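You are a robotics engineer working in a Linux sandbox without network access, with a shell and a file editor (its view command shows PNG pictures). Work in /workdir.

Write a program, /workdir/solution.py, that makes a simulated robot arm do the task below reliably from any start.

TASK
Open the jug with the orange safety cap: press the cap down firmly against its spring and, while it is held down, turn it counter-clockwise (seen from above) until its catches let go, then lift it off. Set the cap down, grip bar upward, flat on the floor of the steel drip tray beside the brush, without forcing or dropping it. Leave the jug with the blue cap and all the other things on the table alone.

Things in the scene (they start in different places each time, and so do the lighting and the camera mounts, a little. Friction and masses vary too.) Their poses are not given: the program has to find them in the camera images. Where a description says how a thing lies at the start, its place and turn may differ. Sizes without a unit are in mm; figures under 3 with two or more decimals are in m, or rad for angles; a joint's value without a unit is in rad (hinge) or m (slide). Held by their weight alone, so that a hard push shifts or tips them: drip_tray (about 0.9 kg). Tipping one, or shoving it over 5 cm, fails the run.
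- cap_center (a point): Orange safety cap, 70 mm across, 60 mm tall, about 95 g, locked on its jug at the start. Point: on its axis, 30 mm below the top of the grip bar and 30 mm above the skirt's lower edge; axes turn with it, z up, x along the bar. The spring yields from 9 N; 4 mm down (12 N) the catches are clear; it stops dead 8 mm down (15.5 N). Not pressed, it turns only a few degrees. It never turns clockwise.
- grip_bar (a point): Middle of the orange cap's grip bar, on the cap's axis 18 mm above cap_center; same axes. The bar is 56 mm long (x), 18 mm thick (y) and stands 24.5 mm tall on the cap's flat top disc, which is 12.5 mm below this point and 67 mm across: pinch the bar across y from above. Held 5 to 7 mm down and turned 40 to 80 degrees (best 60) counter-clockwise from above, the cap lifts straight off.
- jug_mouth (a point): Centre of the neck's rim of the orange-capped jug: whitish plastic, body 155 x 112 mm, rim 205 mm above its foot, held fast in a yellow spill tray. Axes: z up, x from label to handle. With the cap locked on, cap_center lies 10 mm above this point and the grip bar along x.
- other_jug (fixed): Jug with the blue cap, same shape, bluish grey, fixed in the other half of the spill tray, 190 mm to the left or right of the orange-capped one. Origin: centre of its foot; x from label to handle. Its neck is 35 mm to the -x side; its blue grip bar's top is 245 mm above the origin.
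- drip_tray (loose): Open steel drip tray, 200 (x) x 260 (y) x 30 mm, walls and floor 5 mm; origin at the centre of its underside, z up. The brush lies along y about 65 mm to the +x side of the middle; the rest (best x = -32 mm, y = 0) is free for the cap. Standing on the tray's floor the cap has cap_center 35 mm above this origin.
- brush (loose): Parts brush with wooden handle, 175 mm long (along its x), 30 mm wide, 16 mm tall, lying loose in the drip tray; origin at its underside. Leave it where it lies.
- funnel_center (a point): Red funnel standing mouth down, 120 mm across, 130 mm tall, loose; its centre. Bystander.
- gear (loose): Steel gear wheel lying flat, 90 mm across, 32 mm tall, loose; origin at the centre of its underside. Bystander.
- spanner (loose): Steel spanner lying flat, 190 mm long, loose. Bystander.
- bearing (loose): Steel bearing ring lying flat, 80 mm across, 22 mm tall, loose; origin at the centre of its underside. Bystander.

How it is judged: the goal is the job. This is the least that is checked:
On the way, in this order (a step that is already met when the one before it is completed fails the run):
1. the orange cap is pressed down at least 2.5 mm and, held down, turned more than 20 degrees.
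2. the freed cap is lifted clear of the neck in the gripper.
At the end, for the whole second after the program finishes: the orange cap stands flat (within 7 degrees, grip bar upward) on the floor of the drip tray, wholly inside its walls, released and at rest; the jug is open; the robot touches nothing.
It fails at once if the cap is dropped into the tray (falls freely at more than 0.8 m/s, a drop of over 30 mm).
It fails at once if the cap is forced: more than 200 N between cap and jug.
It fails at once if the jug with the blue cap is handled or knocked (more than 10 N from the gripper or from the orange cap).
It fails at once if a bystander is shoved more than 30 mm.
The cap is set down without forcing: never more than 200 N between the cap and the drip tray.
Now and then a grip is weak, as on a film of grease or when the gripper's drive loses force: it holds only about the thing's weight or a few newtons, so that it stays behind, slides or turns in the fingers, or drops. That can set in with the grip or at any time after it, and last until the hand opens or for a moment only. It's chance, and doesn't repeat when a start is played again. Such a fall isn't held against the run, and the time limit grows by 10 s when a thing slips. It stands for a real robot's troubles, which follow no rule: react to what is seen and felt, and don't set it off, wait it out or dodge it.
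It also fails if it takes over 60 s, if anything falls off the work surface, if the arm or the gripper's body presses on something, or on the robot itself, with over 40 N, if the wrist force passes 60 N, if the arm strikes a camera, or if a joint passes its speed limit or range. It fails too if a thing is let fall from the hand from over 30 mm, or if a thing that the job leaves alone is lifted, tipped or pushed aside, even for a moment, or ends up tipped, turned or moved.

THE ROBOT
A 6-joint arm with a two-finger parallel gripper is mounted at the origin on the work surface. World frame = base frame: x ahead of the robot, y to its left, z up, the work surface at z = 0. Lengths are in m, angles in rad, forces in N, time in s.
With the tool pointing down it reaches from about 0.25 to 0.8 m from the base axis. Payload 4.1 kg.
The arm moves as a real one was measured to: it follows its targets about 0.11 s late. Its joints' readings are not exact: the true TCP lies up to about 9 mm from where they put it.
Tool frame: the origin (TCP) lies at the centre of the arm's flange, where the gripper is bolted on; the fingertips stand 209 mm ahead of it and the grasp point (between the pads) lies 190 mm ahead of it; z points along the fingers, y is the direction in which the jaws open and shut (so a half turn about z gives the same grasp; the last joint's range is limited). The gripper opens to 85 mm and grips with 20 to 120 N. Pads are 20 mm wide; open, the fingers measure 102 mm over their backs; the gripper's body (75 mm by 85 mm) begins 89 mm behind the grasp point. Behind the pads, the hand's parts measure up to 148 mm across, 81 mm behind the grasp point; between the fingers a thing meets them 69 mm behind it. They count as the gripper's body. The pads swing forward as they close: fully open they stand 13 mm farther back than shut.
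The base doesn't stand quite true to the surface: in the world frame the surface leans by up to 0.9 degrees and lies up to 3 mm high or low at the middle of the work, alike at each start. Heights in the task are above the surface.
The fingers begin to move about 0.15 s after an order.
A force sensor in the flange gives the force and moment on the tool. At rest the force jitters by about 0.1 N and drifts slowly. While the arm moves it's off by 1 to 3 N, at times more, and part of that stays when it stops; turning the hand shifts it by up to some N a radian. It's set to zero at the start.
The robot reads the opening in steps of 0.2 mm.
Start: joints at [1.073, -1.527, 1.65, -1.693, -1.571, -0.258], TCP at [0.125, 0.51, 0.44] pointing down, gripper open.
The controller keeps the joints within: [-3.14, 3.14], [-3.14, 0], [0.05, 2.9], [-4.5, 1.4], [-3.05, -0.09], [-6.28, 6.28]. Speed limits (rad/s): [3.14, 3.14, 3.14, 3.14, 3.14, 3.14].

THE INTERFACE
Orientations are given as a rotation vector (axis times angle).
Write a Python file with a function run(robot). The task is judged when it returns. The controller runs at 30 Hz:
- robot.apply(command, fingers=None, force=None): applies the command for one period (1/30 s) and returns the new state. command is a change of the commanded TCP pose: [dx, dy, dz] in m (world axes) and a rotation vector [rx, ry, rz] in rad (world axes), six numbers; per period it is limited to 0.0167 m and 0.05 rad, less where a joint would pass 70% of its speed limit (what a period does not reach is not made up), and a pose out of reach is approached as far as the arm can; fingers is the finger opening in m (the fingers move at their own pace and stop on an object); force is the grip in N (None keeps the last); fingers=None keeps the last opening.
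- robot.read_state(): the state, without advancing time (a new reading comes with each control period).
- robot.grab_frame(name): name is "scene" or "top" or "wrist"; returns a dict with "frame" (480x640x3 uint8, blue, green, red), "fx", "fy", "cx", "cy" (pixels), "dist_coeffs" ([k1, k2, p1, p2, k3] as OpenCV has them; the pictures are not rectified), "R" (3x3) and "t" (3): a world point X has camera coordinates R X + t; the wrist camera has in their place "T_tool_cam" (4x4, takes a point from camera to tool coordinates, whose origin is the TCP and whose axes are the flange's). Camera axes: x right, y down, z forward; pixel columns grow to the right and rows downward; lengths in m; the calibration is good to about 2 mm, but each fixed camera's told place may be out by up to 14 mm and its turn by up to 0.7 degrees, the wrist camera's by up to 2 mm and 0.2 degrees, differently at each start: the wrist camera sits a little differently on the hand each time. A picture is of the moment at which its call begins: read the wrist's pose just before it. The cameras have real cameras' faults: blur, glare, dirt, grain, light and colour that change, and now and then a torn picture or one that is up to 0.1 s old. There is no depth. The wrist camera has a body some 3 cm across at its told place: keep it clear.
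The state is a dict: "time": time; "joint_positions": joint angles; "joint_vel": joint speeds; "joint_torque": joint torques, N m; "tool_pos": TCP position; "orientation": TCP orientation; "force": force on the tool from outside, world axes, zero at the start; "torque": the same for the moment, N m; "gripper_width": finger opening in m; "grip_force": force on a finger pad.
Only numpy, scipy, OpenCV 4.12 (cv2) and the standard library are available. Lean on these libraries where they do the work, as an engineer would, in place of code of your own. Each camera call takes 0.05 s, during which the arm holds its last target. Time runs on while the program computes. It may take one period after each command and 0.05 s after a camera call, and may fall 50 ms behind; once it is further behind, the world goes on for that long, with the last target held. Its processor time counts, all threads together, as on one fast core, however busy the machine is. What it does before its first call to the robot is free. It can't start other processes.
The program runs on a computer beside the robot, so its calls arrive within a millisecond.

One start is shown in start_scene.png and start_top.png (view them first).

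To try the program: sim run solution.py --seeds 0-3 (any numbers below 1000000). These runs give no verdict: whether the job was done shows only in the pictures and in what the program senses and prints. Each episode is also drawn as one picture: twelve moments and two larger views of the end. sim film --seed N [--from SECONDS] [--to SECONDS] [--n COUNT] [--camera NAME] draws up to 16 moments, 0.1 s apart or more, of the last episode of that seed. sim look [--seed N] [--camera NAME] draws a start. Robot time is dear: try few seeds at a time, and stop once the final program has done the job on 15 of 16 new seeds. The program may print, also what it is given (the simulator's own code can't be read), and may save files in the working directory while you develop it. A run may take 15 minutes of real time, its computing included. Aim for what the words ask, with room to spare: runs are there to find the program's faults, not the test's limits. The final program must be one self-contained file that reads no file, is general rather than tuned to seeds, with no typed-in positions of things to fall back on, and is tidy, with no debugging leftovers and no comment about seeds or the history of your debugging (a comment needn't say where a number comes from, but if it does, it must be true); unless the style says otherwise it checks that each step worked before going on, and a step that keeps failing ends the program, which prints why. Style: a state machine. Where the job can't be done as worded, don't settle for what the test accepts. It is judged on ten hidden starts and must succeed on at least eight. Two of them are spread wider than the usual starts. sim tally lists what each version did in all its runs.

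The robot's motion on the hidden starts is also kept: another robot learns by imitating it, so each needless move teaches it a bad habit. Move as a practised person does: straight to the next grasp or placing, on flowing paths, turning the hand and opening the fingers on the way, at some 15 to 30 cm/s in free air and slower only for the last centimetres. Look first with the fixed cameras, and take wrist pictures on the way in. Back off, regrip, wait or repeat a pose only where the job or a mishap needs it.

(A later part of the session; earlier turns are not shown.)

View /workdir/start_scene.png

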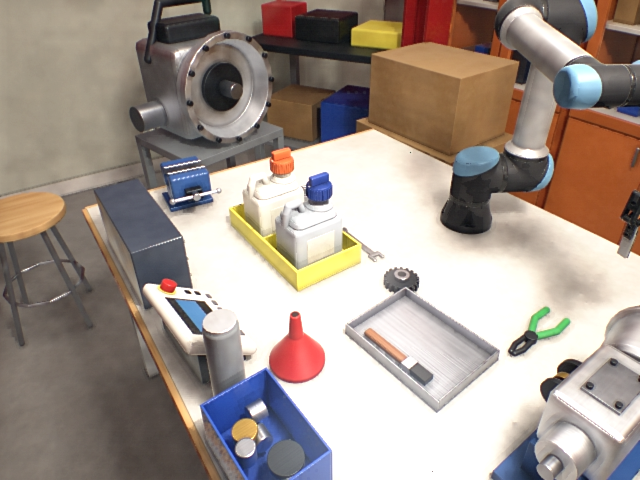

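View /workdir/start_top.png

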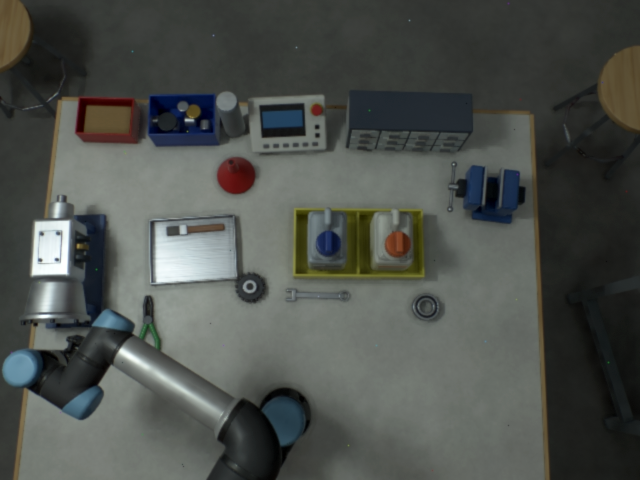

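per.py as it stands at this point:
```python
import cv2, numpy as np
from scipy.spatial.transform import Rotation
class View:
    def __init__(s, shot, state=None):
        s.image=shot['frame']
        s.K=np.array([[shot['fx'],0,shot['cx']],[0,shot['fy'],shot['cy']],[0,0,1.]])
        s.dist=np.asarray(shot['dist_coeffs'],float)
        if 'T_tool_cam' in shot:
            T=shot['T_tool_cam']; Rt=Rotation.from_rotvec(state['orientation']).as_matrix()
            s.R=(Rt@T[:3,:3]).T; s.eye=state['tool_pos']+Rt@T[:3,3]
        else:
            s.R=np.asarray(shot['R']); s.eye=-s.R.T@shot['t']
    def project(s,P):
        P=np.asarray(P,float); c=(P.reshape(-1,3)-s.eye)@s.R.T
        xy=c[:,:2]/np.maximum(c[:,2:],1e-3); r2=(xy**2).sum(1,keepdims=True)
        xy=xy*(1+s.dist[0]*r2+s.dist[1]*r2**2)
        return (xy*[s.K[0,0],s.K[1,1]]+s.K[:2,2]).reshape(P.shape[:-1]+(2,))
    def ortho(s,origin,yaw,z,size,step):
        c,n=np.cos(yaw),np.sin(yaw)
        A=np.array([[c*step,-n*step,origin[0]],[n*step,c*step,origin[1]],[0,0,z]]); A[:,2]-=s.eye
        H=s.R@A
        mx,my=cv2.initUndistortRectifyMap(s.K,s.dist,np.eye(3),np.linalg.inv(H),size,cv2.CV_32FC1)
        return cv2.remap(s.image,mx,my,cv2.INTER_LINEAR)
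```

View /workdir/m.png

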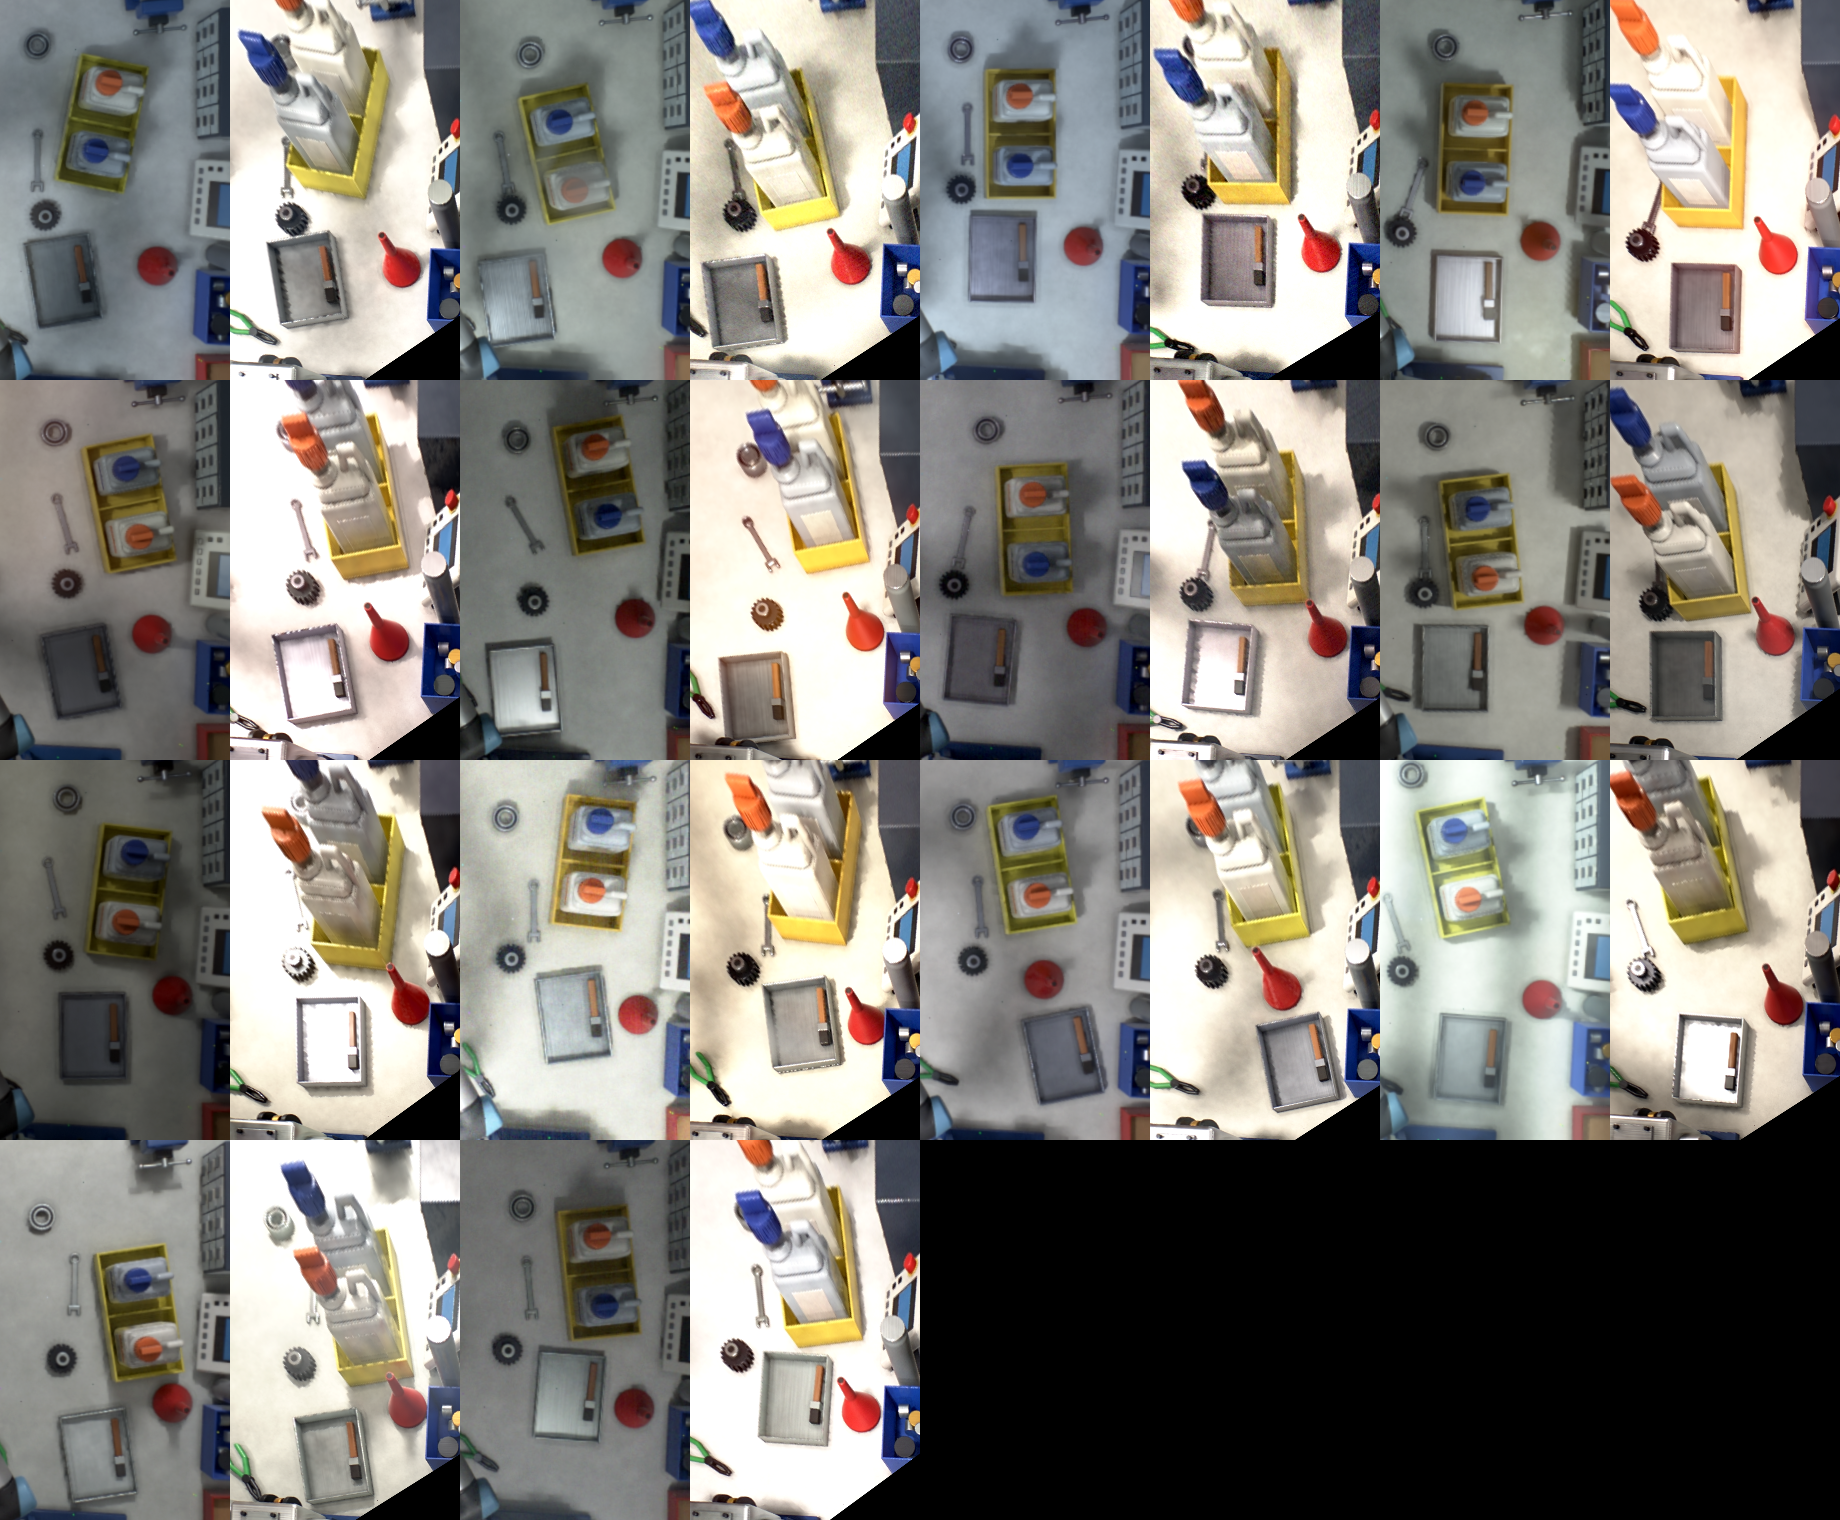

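```bash
cd /workdir; cat >> per.py <<'E'

def balanced(img):
    f=img.astype(np.float32)
    s=f[::4,::4].reshape(-1,3); s=s[(s.max(1)<250)&(s.max(1)>12)]
    s=s[s.sum(1)>=np.median(s.sum(1))]
    w=np.median(s/s.mean(1,keepdims=True),axis=0)
    return f/w.astype(np.float32)
def tint(img,hue,width):
    h,s,v=cv2.split(cv2.cvtColor(img,cv2.COLOR_BGR2HSV))
    d=np.abs((h-hue+180)%360-180)
    return s*v/(v+5)*np.clip(2-d/width,0,1)
def disc(r):
    k=cv2.getStructuringElement(cv2.MORPH_ELLIPSE,(2*r+1,2*r+1)); return k
ORG=np.array([0.15,-0.7]); 
def find_caps(top,scene):
    step=0.005; size=(160,280); maps=[]
    for v in (top,scene):
        o=balanced(v.ortho(ORG,0,0.225,size,step)); maps.append(o)
    k=np.pad(disc(6),5)/disc(6).sum(); ring=disc(11)-np.pad(disc(8),3); k=k-ring/ring.sum()
    c=[]
    for hue,w in((18,9),(228,15)):
        a,b=[np.maximum(cv2.filter2D(tint(m,hue,w),-1,k),0) for m in maps]
        sc=np.sqrt(a*cv2.dilate(b,disc(9)))
        pk=np.argwhere((a==cv2.dilate(a,disc(6)))&(sc>0.05))
        c.append([(sc[i,j],ORG+step*np.array([j,i])) for i,j in pk])
    pairs=sorted([(so*sb,po,pb,so,sb) for so,po in c[0] for sb,pb in c[1] if abs(np.linalg.norm(po-pb)-0.19)<0.02],key=lambda p:-p[0])
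    return pairs,c
E
cat > t2.py <<'E'
import pickle,glob,time
from per import *
np.set_printoptions(precision=3,suppress=True)
D=[pickle.load(open(f,'rb')) for f in sorted(glob.glob('data/s_*.pkl'))]
for d in D:
    t=time.time();p,c=find_caps(View(d['top'][0]),View(d['scene'][0]));t=time.time()-t
    print(round(t,3),len(p),p[0][1:], [np.sort([x[0] for x in k])[::-1][:3] for k in c])
    v=View(d['top'][0]); u=v.project([*p[0][1],.225]).astype(int); h=cv2.cvtColor(balanced(v.image),cv2.COLOR_BGR2HSV)[u[1]-5:u[1]+5,u[0]-5:u[0]+5].reshape(-1,3); print('   ',np.median(h,0))
E
python3 t2.py
```

```text
0.026 1 (array([ 0.48 , -0.275]), array([ 0.445, -0.095]), np.float32(0.51157933), np.float32(0.48421603)) [array([0.512, 0.091, 0.091], dtype=float32), array([0.484, 0.435, 0.167], dtype=float32)]
    [ 16.538   0.671 141.331]
0.017 5 (array([0.495, 0.015]), array([ 0.455, -0.175]), np.float32(0.3419571), np.float32(0.46804246)) [array([0.342, 0.115, 0.113], dtype=float32), array([0.487, 0.468, 0.287], dtype=float32)]
    [ 11.594   0.276 139.412]
0.019 7 (array([ 0.455, -0.24 ]), array([ 0.46 , -0.055]), np.float32(0.5901428), np.float32(0.48662114)) [array([0.59 , 0.101, 0.101], dtype=float32), array([0.487, 0.484, 0.304], dtype=float32)]
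    [ 16.049   0.663 155.127]
0.033 13 (array([ 0.445, -0.195]), array([ 0.44, -0.01]), np.float32(0.5615779), np.float32(0.4518408)) [array([0.562, 0.104, 0.101], dtype=float32), array([0.452, 0.306, 0.165], dtype=float32)]
    [ 17.161   0.67  144.14 ]
0.017 2 (array([ 0.56, -0.08]), array([ 0.525, -0.26 ]), np.float32(0.57829404), np.float32(0.402237)) [array([0.578, 0.092, 0.054], dtype=float32), array([0.483, 0.402, 0.292], dtype=float32)]
    [ 19.172   0.7   119.445]
0.017 11 (array([ 0.55 , -0.315]), array([ 0.585, -0.135]), np.float32(0.52643925), np.float32(0.4874206)) [array([0.526, 0.089, 0.077], dtype=float32), array([0.487, 0.452, 0.242], dtype=float32)]
    [ 18.41    0.794 101.422]
0.018 5 (array([ 0.495, -0.19 ]), array([ 0.505, -0.005]), np.float32(0.5864688), np.float32(0.5284645)) [array([0.586, 0.166, 0.153], dtype=float32), array([0.528, 0.488, 0.19 ], dtype=float32)]
    [ 16.818   0.716 120.267]
0.017 2 (array([0.465, 0.03 ]), array([ 0.45 , -0.155]), np.float32(0.5970203), np.float32(0.50759923)) [array([0.597, 0.08 , 0.072], dtype=float32), array([0.508, 0.489, 0.167], dtype=float32)]
    [ 17.151   0.685 139.471]
0.019 5 (array([ 0.53 , -0.065]), array([ 0.555, -0.25 ]), np.float32(0.57622933), np.float32(0.37482616)) [array([0.576, 0.166, 0.117], dtype=float32), array([0.444, 0.375, 0.239], dtype=float32)]
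    [16.734  0.739 89.321]
0.021 10 (array([ 0.54 , -0.145]), array([ 0.565, -0.335]), np.float32(0.5158787), np.float32(0.42874953)) [array([0.516, 0.116, 0.113], dtype=float32), array([0.481, 0.429, 0.25 ], dtype=float32)]
    [ 17.632   0.631 226.497]
0.02 6 (array([ 0.505, -0.135]), array([ 0.48, -0.32]), np.float32(0.5588684), np.float32(0.48984978)) [array([0.559, 0.154, 0.089], dtype=float32), array([0.502, 0.49 , 0.184], dtype=float32)]
    [ 16.623   0.668 161.715]
0.019 5 (array([ 0.425, -0.125]), array([ 0.385, -0.31 ]), np.float32(0.5373718), np.float32(0.41634232)) [array([0.537, 0.092, 0.081], dtype=float32), array([0.416, 0.355, 0.25 ], dtype=float32)]
    [ 15.832   0.501 245.062]
0.02 2 (array([0.585, 0.065]), array([ 0.56, -0.12]), np.float32(0.49242562), np.float32(0.39190313)) [array([0.492, 0.079, 0.075], dtype=float32), array([0.392, 0.329, 0.143], dtype=float32)]
    [ 16.151   0.669 165.093]
0.019 2 (array([ 0.56, -0.24]), array([ 0.58 , -0.055]), np.float32(0.59295875), np.float32(0.48111865)) [array([0.593, 0.091, 0.087], dtype=float32), array([0.482, 0.481, 0.296], dtype=float32)]
    [ 15.195   0.678 109.336]
```

```bash
cd /workdir; cat >> per.py <<'E'

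def rot2(a): return np.array([[np.cos(a),-np.sin(a)],[np.sin(a),np.cos(a)]])
def find_tray(top,scene):
    step=0.005; n=240; centre=np.array([0.5,0.05])
    base=[]
    for v in (top,scene):
        o=balanced(v.ortho(centre-step*(n*2-1)/4,0,0.025,(2*n,2*n),step/2))
        o=cv2.resize(o,(n,n),interpolation=cv2.INTER_AREA)
        base.append(cv2.merge([np.log(o.mean(2)+8),tint(o,20,12)]))
    best=[]
    hx,hy=20,26
    for yaw in np.radians(np.arange(-90,90,4)):
        M=np.hstack([rot2(yaw),((np.eye(2)-rot2(yaw))@np.full(2,(n-1)/2))[:,None]])
        sc=[];br=[]
        for b in base:
            g,w=cv2.split(cv2.warpAffine(b,M,(n,n),flags=cv2.INTER_LINEAR|cv2.WARP_INVERSE_MAP,borderMode=cv2.BORDER_REPLICATE))
            gx=np.abs(cv2.Sobel(g,-1,1,0,scale=1/8)); gy=np.abs(cv2.Sobel(g,-1,0,1,scale=1/8))
            ex=cv2.dilate(cv2.blur(np.clip(gx-gy,-.08,.08),(1,2*hy-3)),np.ones((1,3)))
            ey=cv2.dilate(cv2.blur(np.clip(gy-gx,-.08,.08),(2*hx-3,1)),np.ones((3,1)))
            ex=np.maximum(ex,.002);ey=np.maximum(ey,.002)
            s=(np.roll(ex,hx,1)*np.roll(ex,-hx,1)*np.roll(ey,hy,0)*np.roll(ey,-hy,0))**.25
            sc.append(s); br.append(cv2.blur(w,(11,33)))
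        s=np.sqrt(sc[0]*cv2.dilate(sc[1],disc(8)))
        i,j=np.unravel_index(s.argmax(),s.shape)
        p=centre+rot2(yaw)@(np.array([j,i])-(n-1)/2)*step
        side=br[0][i,min(j+12,n-1)]-br[0][i,j-12]
        best.append((s[i,j],p,yaw,side))
    best.sort(key=lambda b:-b[0])
    return best
E
cat > t3.py <<'E'
import pickle,glob,time
from per import *
np.set_printoptions(precision=3,suppress=True)
D=[pickle.load(open(f,'rb')) for f in sorted(glob.glob('data/s_*.pkl'))]
for d in D:
    t=time.process_time();b=find_tray(View(d['top'][0]),View(d['scene'][0]));t=time.process_time()-t
    o=[x for x in b if np.linalg.norm(x[1]-b[0][1])>.05][0]
    print(round(t,3),'%.3f'%b[0][0],b[0][1],np.degrees(b[0][2]).round(),'%.3f'%b[0][3],'| %.3f'%o[0],o[1])
E
python3 t3.py
```

```text
0.266 0.078 [0.388 0.291] -10.0 0.103 | 0.043 [ 0.462 -0.094]
0.244 0.071 [0.375 0.334] -10.0 0.077 | 0.041 [0.515 0.014]
0.227 0.079 [0.447 0.206] 2.0 0.075 | 0.049 [ 0.482 -0.057]
0.235 0.080 [0.457 0.341] 2.0 0.066 | 0.050 [ 0.458 -0.007]
0.228 0.078 [0.44  0.327] -10.0 0.113 | 0.045 [ 0.617 -0.085]
0.206 0.076 [0.395 0.365] -6.0 0.104 | 0.036 [-0.051  0.033]
0.18 0.079 [0.387 0.287] 6.0 0.130 | 0.043 [ 0.542 -0.036]
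0.177 0.079 [0.422 0.31 ] -2.0 0.124 | 0.050 [0.489 0.024]
0.154 0.079 [0.486 0.288] -2.0 0.105 | 0.038 [ 0.577 -0.048]
0.164 0.078 [0.539 0.204] -6.0 0.097 | 0.035 [ 0.566 -0.148]
0.173 0.077 [0.639 0.333] -10.0 0.096 | 0.043 [ 0.527 -0.138]
0.171 0.073 [0.471 0.346] 6.0 0.080 | 0.052 [ 0.475 -0.142]
0.171 0.077 [0.494 0.404] -10.0 0.096 | 0.041 [ 0.575 -0.12 ]
0.244 0.078 [0.525 0.216] 6.0 0.075 | 0.040 [ 0.622 -0.071]
```

```bash
cd /workdir; cat > mot.py <<'E'

def ease(t,T,ramp):
    if t<=0: return 0.
    if t>=T: return 1.
    r=min(ramp,T/2)
    def up(u): return (u-r/np.pi*np.sin(np.pi*u/r))/2 if u<r else u-r/2
    return up(t)/(T-r) if t<T-r else 1-up(T-t)/(T-r)
def down(yaw): return Rotation.from_euler('z',yaw)*Rotation.from_euler('x',np.pi)
class Arm:
    def __init__(s,robot):
        s.robot=robot; s.state=robot.read_state(); s.pos=s.state['tool_pos'].copy(); s.rot=Rotation.from_rotvec(s.state['orientation'])
        x=s.rot.apply([1,0,0]); s.base=np.array([*s.pos,np.arctan2(x[1],x[0])]); s.strokes=[]; s.fingers=None; s.grip=None; s.log=[]; s.pics=[]
    @property
    def t(s): return s.state['time']
    @property
    def goal(s): return s.base+sum((k[0] for k in s.strokes),np.zeros(4))
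    def add(s,d,T,delay=0,ramp=.6): s.strokes.append((np.array(d,float),s.t+delay,T,ramp))
    def busy(s): return any(k[1]+k[2]>s.t for k in s.strokes)
    def step(s):
        t=s.robot.read_state()['time']+1/30
        p=s.base+sum((k[0]*ease(t-k[1],k[2],k[3]) for k in s.strokes),np.zeros(4))
        d=p[:3]-s.pos; r=(down(p[3])*s.rot.inv()).as_rotvec()
        d*=min(1,.016/max(np.linalg.norm(d),1e-9)); r*=min(1,.048/max(np.linalg.norm(r),1e-9))
        s.pos+=d; s.rot=Rotation.from_rotvec(r)*s.rot
        s.state=s.robot.apply(np.r_[d,r],s.fingers,s.grip); s.log.append((s.state,p))
    def pic(s,n='wrist'):
        st=s.robot.read_state(); f=s.robot.grab_frame(n); s.pics.append((n,f,st)); return View(f,st)
E
cat per.py mot.py > e1.py; cat >> e1.py <<'E'
import pickle,time
def run(robot):
    a=Arm(robot); top=a.pic('top'); sc=a.pic('scene')
    p,_=find_caps(top,sc); _,po,pb,_,_=p[0]; tr=find_tray(top,sc)[0]
    d=po-pb; yaw=(np.arctan2(d[1],d[0]))%np.pi-np.pi/2
    a.step()
    g=a.goal; D=po-g[:2]; T=np.linalg.norm(D)/.27+.6
    a.add([*D,0,yaw-g[3]],T); a.add([0,0,.55-g[2],0],1.2); a.add([0,0,-.07,0],1.2,T-.3)
    k=0
    while a.busy():
        a.step(); k+=1
        if k%7==0: a.pic()
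    for i in range(8): a.step()
    a.pic(); a.pic(); a.fingers=.045
    for i in range(15): a.step()
    a.pic(); a.pic('top'); a.pic('scene')
    print(po,np.degrees(yaw),tr)
    pickle.dump(dict(log=a.log,pics=a.pics,cap=(po,yaw),tray=tr),open('/workdir/data/e1_%d.pkl'%time.time_ns(),'wb'))
E
sim run e1.py --seeds 0-3
cat > m2.py <<'E'
import pickle,glob,cv2,numpy as np
rows=[]
for f in sorted(glob.glob('data/e1_*')):
    d=pickle.load(open(f,'rb')); w=[p[1]['frame'] for p in d['pics'] if p[0]=='wrist']; print(len(w))
    rows.append(np.hstack([w[i] for i in (4,-7,-2)]))
cv2.imwrite('m.png',np.vstack(rows))
E
python3 m2.py
```

View /workdir/m.png

```text
seed 0: ran (6.37 s, 0.11 s of it while the program computed)
  peaks (forces smoothed over 0.04 s; joint_speed as a share of its limit): {'wrist_N': 3.18, 'joint_speed': 0.26}
  printed:
    [0.495 0.015] -11.888658039627991 (np.float32(0.07063588), array([0.37483507, 0.33354231]), np.float64(-0.17453292519943295), np.float32(0.077340424))
seed 1: ran (7.24 s, 0.09 s of it while the program computed)
  peaks (forces smoothed over 0.04 s; joint_speed as a share of its limit): {'wrist_N': 3.17, 'joint_speed': 0.33}
  printed:
    [ 0.48  -0.275] 11.00354085174951 (np.float32(0.077827744), array([0.3875853 , 0.29067703]), np.float64(-0.17453292519943295), np.float32(0.102635115))
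seed 2: ran (7.52 s, 0.12 s of it while the program computed)
  peaks (forces smoothed over 0.04 s; joint_speed as a share of its limit): {'wrist_N': 3.18, 'joint_speed': 0.31}
  printed:
    [ 0.55  -0.315] -11.003540851749483 (np.float32(0.075772084), array([0.3948731 , 0.36521554]), np.float64(-0.10471975511965978), np.float32(0.103602804))
seed 3: ran (6.92 s, 0.09 s of it while the program computed)
  peaks (forces smoothed over 0.04 s; joint_speed as a share of its limit): {'wrist_N': 3.17, 'joint_speed': 0.33}
  printed:
    [ 0.445 -0.195] 1.5481576989779662 (np.float32(0.079473525), array([0.4573117 , 0.34118758]), np.float64(0.03490658503988659), np.float32(0.06579376))
seed 0 drawn, picture: /workdir/pics/film_18_0.png
seed 1 drawn, picture: /workdir/pics/film_18_1.png
seed 2 drawn, picture: /workdir/pics/film_18_2.png
seed 3 drawn, picture: /workdir/pics/film_18_3.png
4 run
16
18
19
20
```

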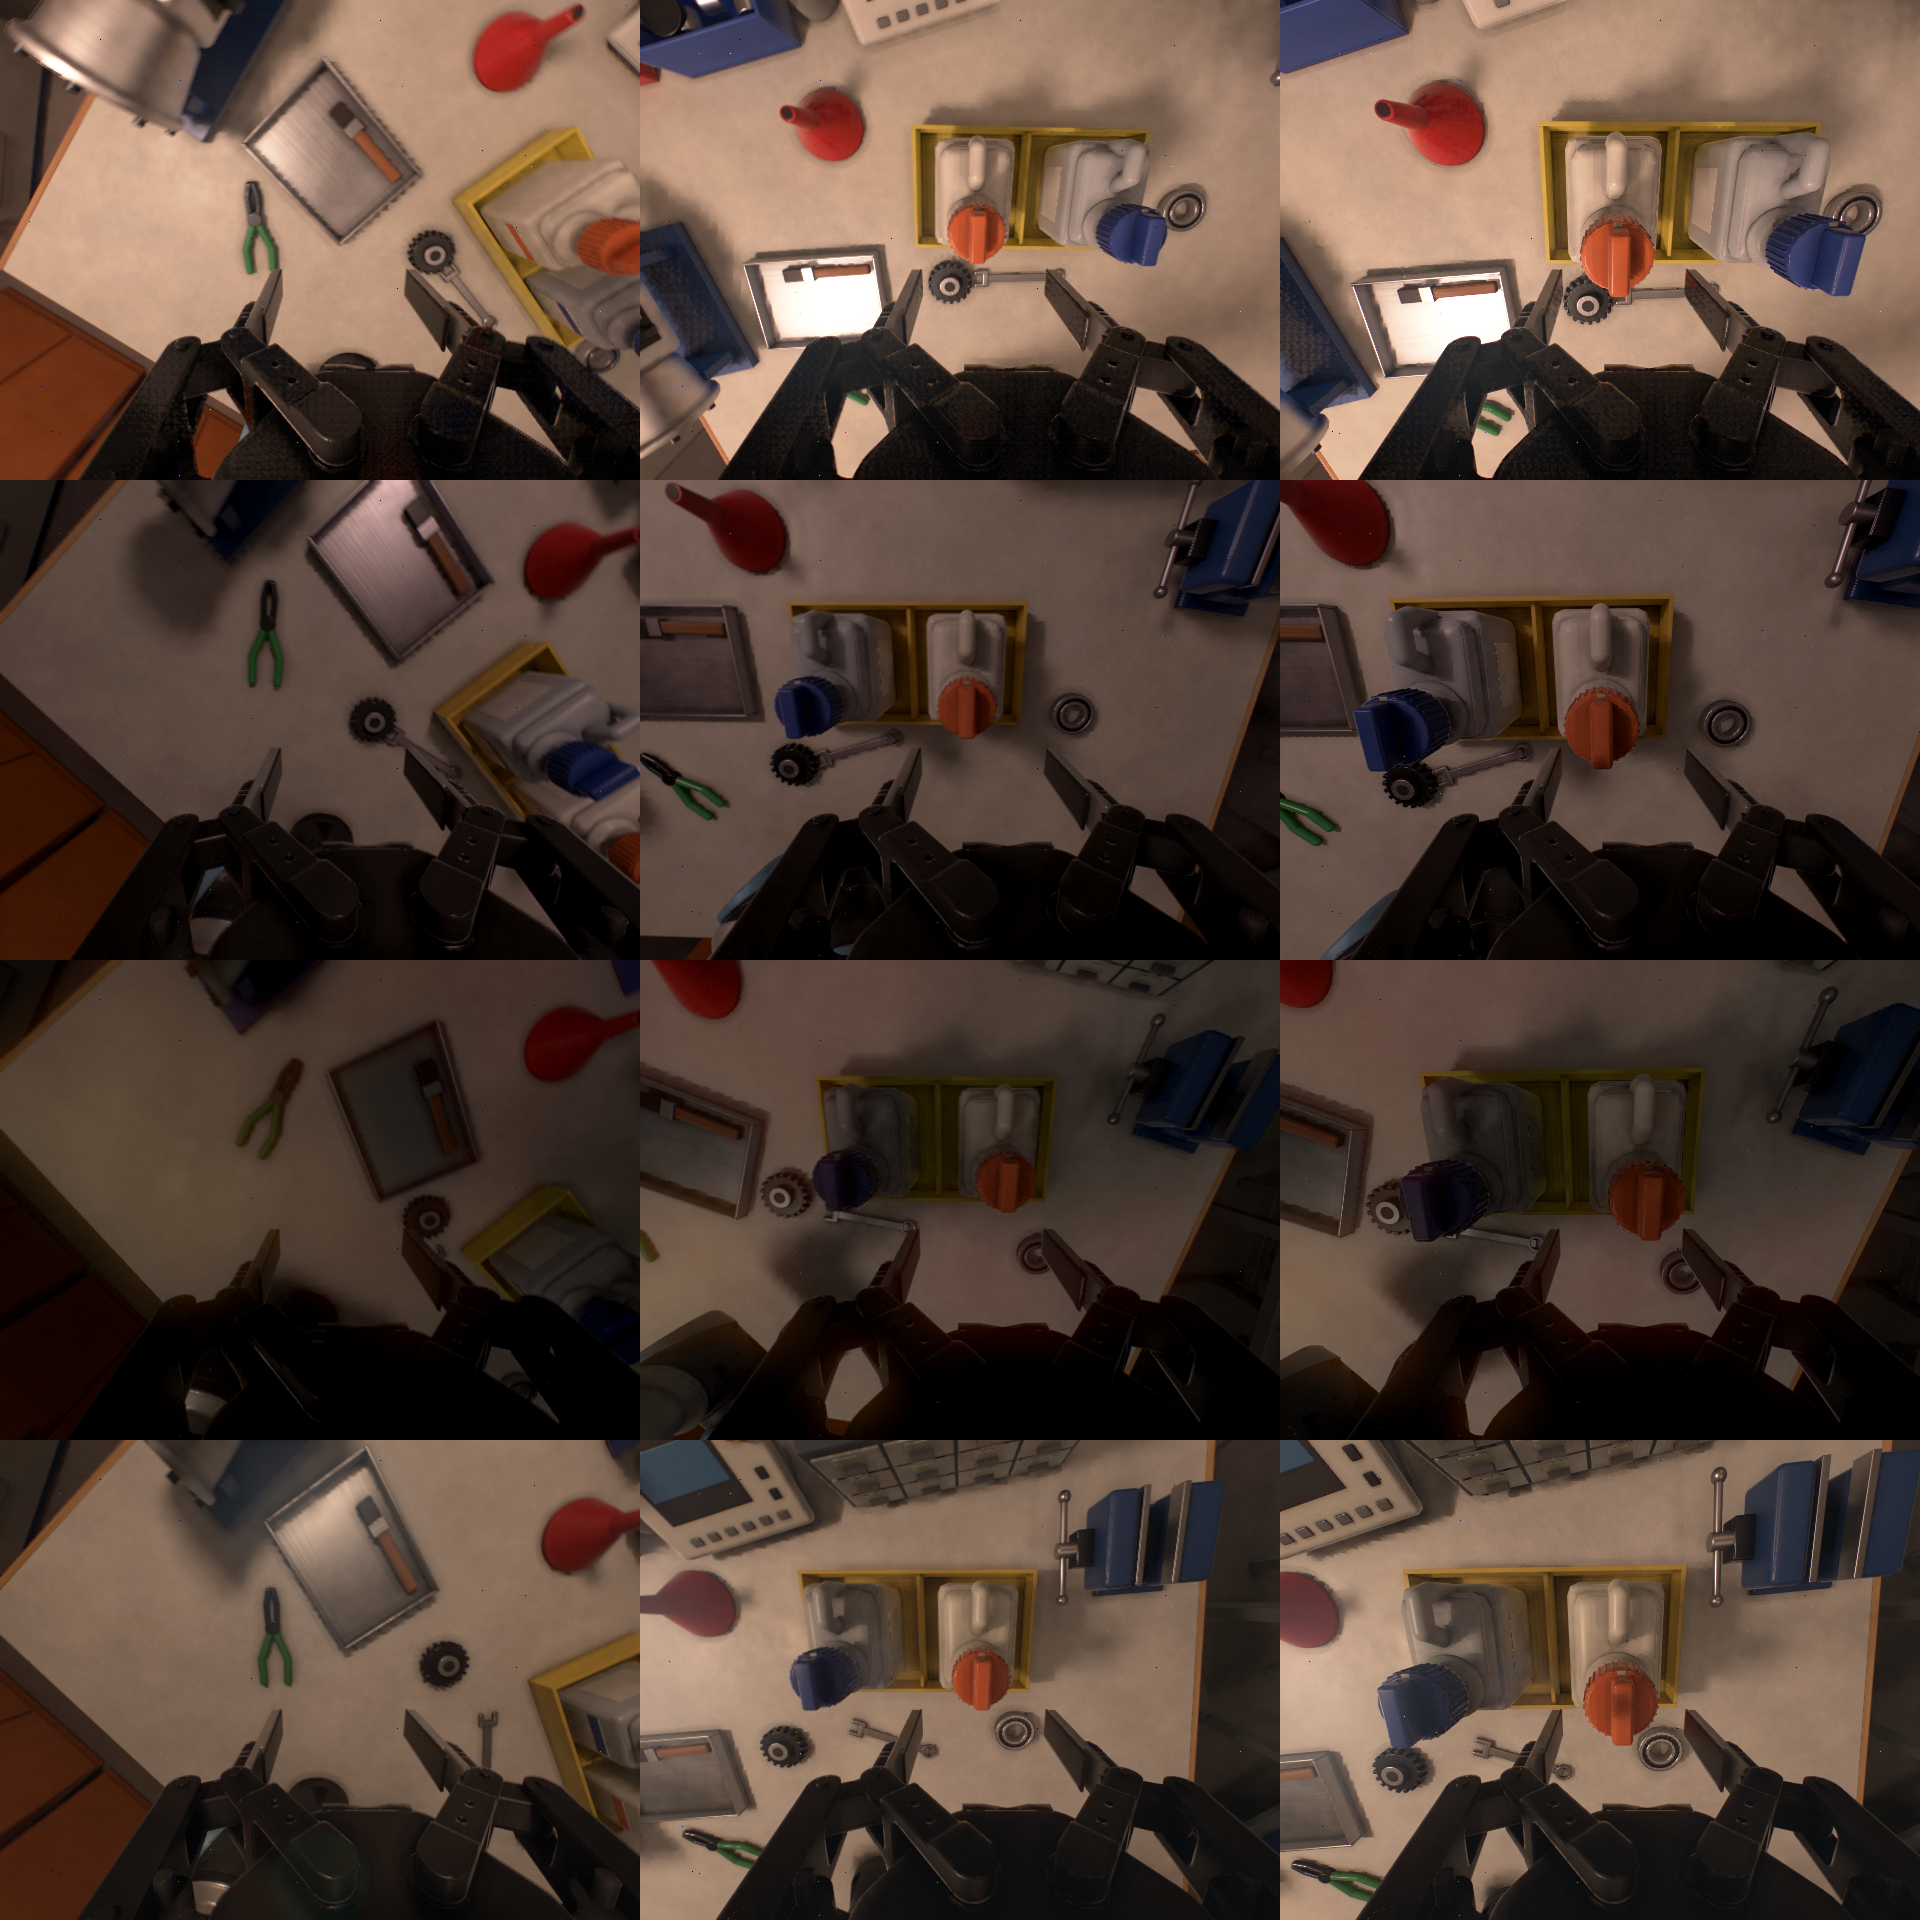

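```bash
cd /workdir; cat > m3.py <<'E'
import pickle,glob,cv2,numpy as np
from per import *
rows=[]
for f in sorted(glob.glob('data/e1_*')):
    d=pickle.load(open(f,'rb')); w=[p for p in d['pics'] if p[0]=='wrist']; r=[]
    for i in (-10,-7,-2,-1):
        v=View(w[i][1],w[i][2]); u=v.project([*d['cap'][0],.225]).astype(int)
        c=v.image[u[1]-60:u[1]+60,u[0]-60:u[0]+60].astype(float); c=np.clip(c*240/np.percentile(c,99),0,255).astype(np.uint8)
        r.append(cv2.resize(c,None,fx=4,fy=4,interpolation=cv2.INTER_CUBIC))
    rows.append(np.hstack(r))
cv2.imwrite('m.png',np.vstack(rows))
np.set_printoptions(precision=4,suppress=True,linewidth=150)
for s,p in d['log'][::4]: print(round(s['time'],3),p,s['tool_pos'],s['force'].round(1),s['gripper_width'])
print([round(p[2]['time'],3) for p in d['pics']])
E
python3 m3.py
```

View /workdir/m.png

```text
0.25 [0.1247 0.51   0.4397 1.331 ] [0.1247 0.51   0.4397] [-0.  -0.2  0. ] 0.085432
0.383 [0.1253 0.5087 0.4406 1.3287] [0.1248 0.5098 0.4397] [-0.3  0.1 -0.1] 0.085432
0.567 [0.1325 0.4948 0.4513 1.303 ] [0.1273 0.5051 0.4434] [-0.5  1.1 -0. ] 0.085432
0.7 [0.1442 0.4722 0.4686 1.2612] [0.1353 0.4898 0.4549] [ 0.3  1.2 -0.6] 0.085432
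0.883 [0.1659 0.43   0.5009 1.1833] [0.1511 0.4592 0.4788] [-0.7  2.3 -1.9] 0.085432
1.017 [0.1824 0.398  0.5236 1.1243] [0.1695 0.4245 0.5052] [ 0.6 -1.1  1.5] 0.085432
1.2 [0.2051 0.354  0.544  1.043 ] [0.1901 0.384  0.531 ] [-2.2  1.9 -1.4] 0.085432
1.333 [0.2216 0.322  0.5493 0.9839] [0.2092 0.3472 0.545 ] [ 0.1 -1.6 -0.6] 0.085432
1.517 [0.2443 0.278  0.55   0.9027] [0.2305 0.3057 0.5497] [ 0.8 -0.4 -0.1] 0.085432
1.7 [0.267  0.234  0.55   0.8215] [0.2532 0.2613 0.5501] [-0.9 -1.  -0.5] 0.085432
1.833 [0.2835 0.202  0.55   0.7624] [0.2703 0.2285 0.5501] [ 0.3 -1.6 -1. ] 0.085432
2.017 [0.3061 0.158  0.55   0.6812] [0.2912 0.1876 0.55  ] [-3.4  2.7 -0.2] 0.085432
2.15 [0.3226 0.126  0.55   0.6221] [0.3099 0.1517 0.5501] [-1.2 -1.8 -0.2] 0.085432
2.333 [0.3453 0.082  0.55   0.5409] [0.3304 0.1115 0.5501] [-1.9  0.9 -0.3] 0.085432
2.467 [0.3618 0.05   0.55   0.4818] [0.3493 0.0752 0.55  ] [-1.3 -1.6 -0.7] 0.085432
2.65 [0.3845 0.006  0.55   0.4006] [0.3704 0.0341 0.5503] [-1.5 -0.8 -0.3] 0.085432
2.833 [ 0.4072 -0.038   0.55    0.3194] [ 0.3935 -0.0107  0.5499] [-2.1 -1.6 -1.8] 0.085432
2.967 [ 0.4237 -0.07    0.55    0.2603] [ 0.4103 -0.0433  0.5503] [-1.3 -2.4  0.6] 0.085432
3.15 [ 0.4464 -0.114   0.55    0.1791] [ 0.4313 -0.0844  0.5499] [-3.   1.6  0.6] 0.085432
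3.283 [ 0.4629 -0.146   0.55    0.12  ] [ 0.45   -0.1203  0.5502] [-1.5 -1.7 -0.8] 0.085432
3.467 [ 0.4855 -0.19    0.55    0.0388] [ 0.4705 -0.1603  0.5503] [-4.5  0.9  1.1] 0.085432
3.6 [ 0.502  -0.222   0.55   -0.0203] [ 0.4894 -0.1969  0.5502] [-2.6 -1.5  0.2] 0.085432
3.783 [ 0.5245 -0.2655  0.55   -0.1006] [ 0.5106 -0.2379  0.5506] [-3.3 -0.4  0.7] 0.085432
3.967 [ 0.5419 -0.2993  0.55   -0.163 ] [ 0.532  -0.2801  0.5497] [-2.3 -2.2 -1.4] 0.085432
4.1 [ 0.5482 -0.3115  0.5496 -0.1857] [ 0.5431 -0.3015  0.5499] [-1.9 -2.7 -0.4] 0.085432
4.283 [ 0.55   -0.315   0.5439 -0.192 ] [ 0.5492 -0.3136  0.5481] [-1.9 -0.9  1.2] 0.085432
4.417 [ 0.55   -0.315   0.5337 -0.192 ] [ 0.5499 -0.3149  0.5415] [-2.9 -1.3  1. ] 0.085432
4.6 [ 0.55   -0.315   0.5136 -0.192 ] [ 0.55   -0.315   0.5267] [-2.3 -1.7  0.9] 0.085432
4.733 [ 0.55   -0.315   0.4988 -0.192 ] [ 0.5501 -0.3151  0.51  ] [-2.  -1.1  0.9] 0.085432
4.917 [ 0.55   -0.315   0.4848 -0.192 ] [ 0.55   -0.315   0.4927] [-2.9 -1.6 -0.6] 0.085432
5.1 [ 0.55   -0.315   0.4802 -0.192 ] [ 0.55   -0.315   0.4823] [-2.4 -1.7 -0.7] 0.085432
5.233 [ 0.55  -0.315  0.48  -0.192] [ 0.55   -0.315   0.4803] [-3.  -1.4  0.4] 0.085432
5.367 [ 0.55  -0.315  0.48  -0.192] [ 0.55  -0.315  0.48 ] [-3.2 -1.3  0.4] 0.085432
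5.6 [ 0.55  -0.315  0.48  -0.192] [ 0.55  -0.315  0.48 ] [-3.1 -1.3  0.6] 0.085432
5.733 [ 0.55  -0.315  0.48  -0.192] [ 0.55  -0.315  0.48 ] [-3.2 -1.3  0.6] 0.084016
5.867 [ 0.55  -0.315  0.48  -0.192] [ 0.55  -0.315  0.48 ] [-3.2 -1.4  0.6] 0.064428
6.0 [ 0.55  -0.315  0.48  -0.192] [ 0.55  -0.315  0.48 ] [-3.1 -1.3  0.6] 0.045548
[0.0, 0.05, 0.483, 0.767, 1.05, 1.333, 1.617, 1.9, 2.183, 2.467, 2.75, 3.033, 3.317, 3.6, 3.883, 4.167, 4.45, 4.733, 5.017, 5.467, 5.517, 6.067, 6.117, 6.167]
```

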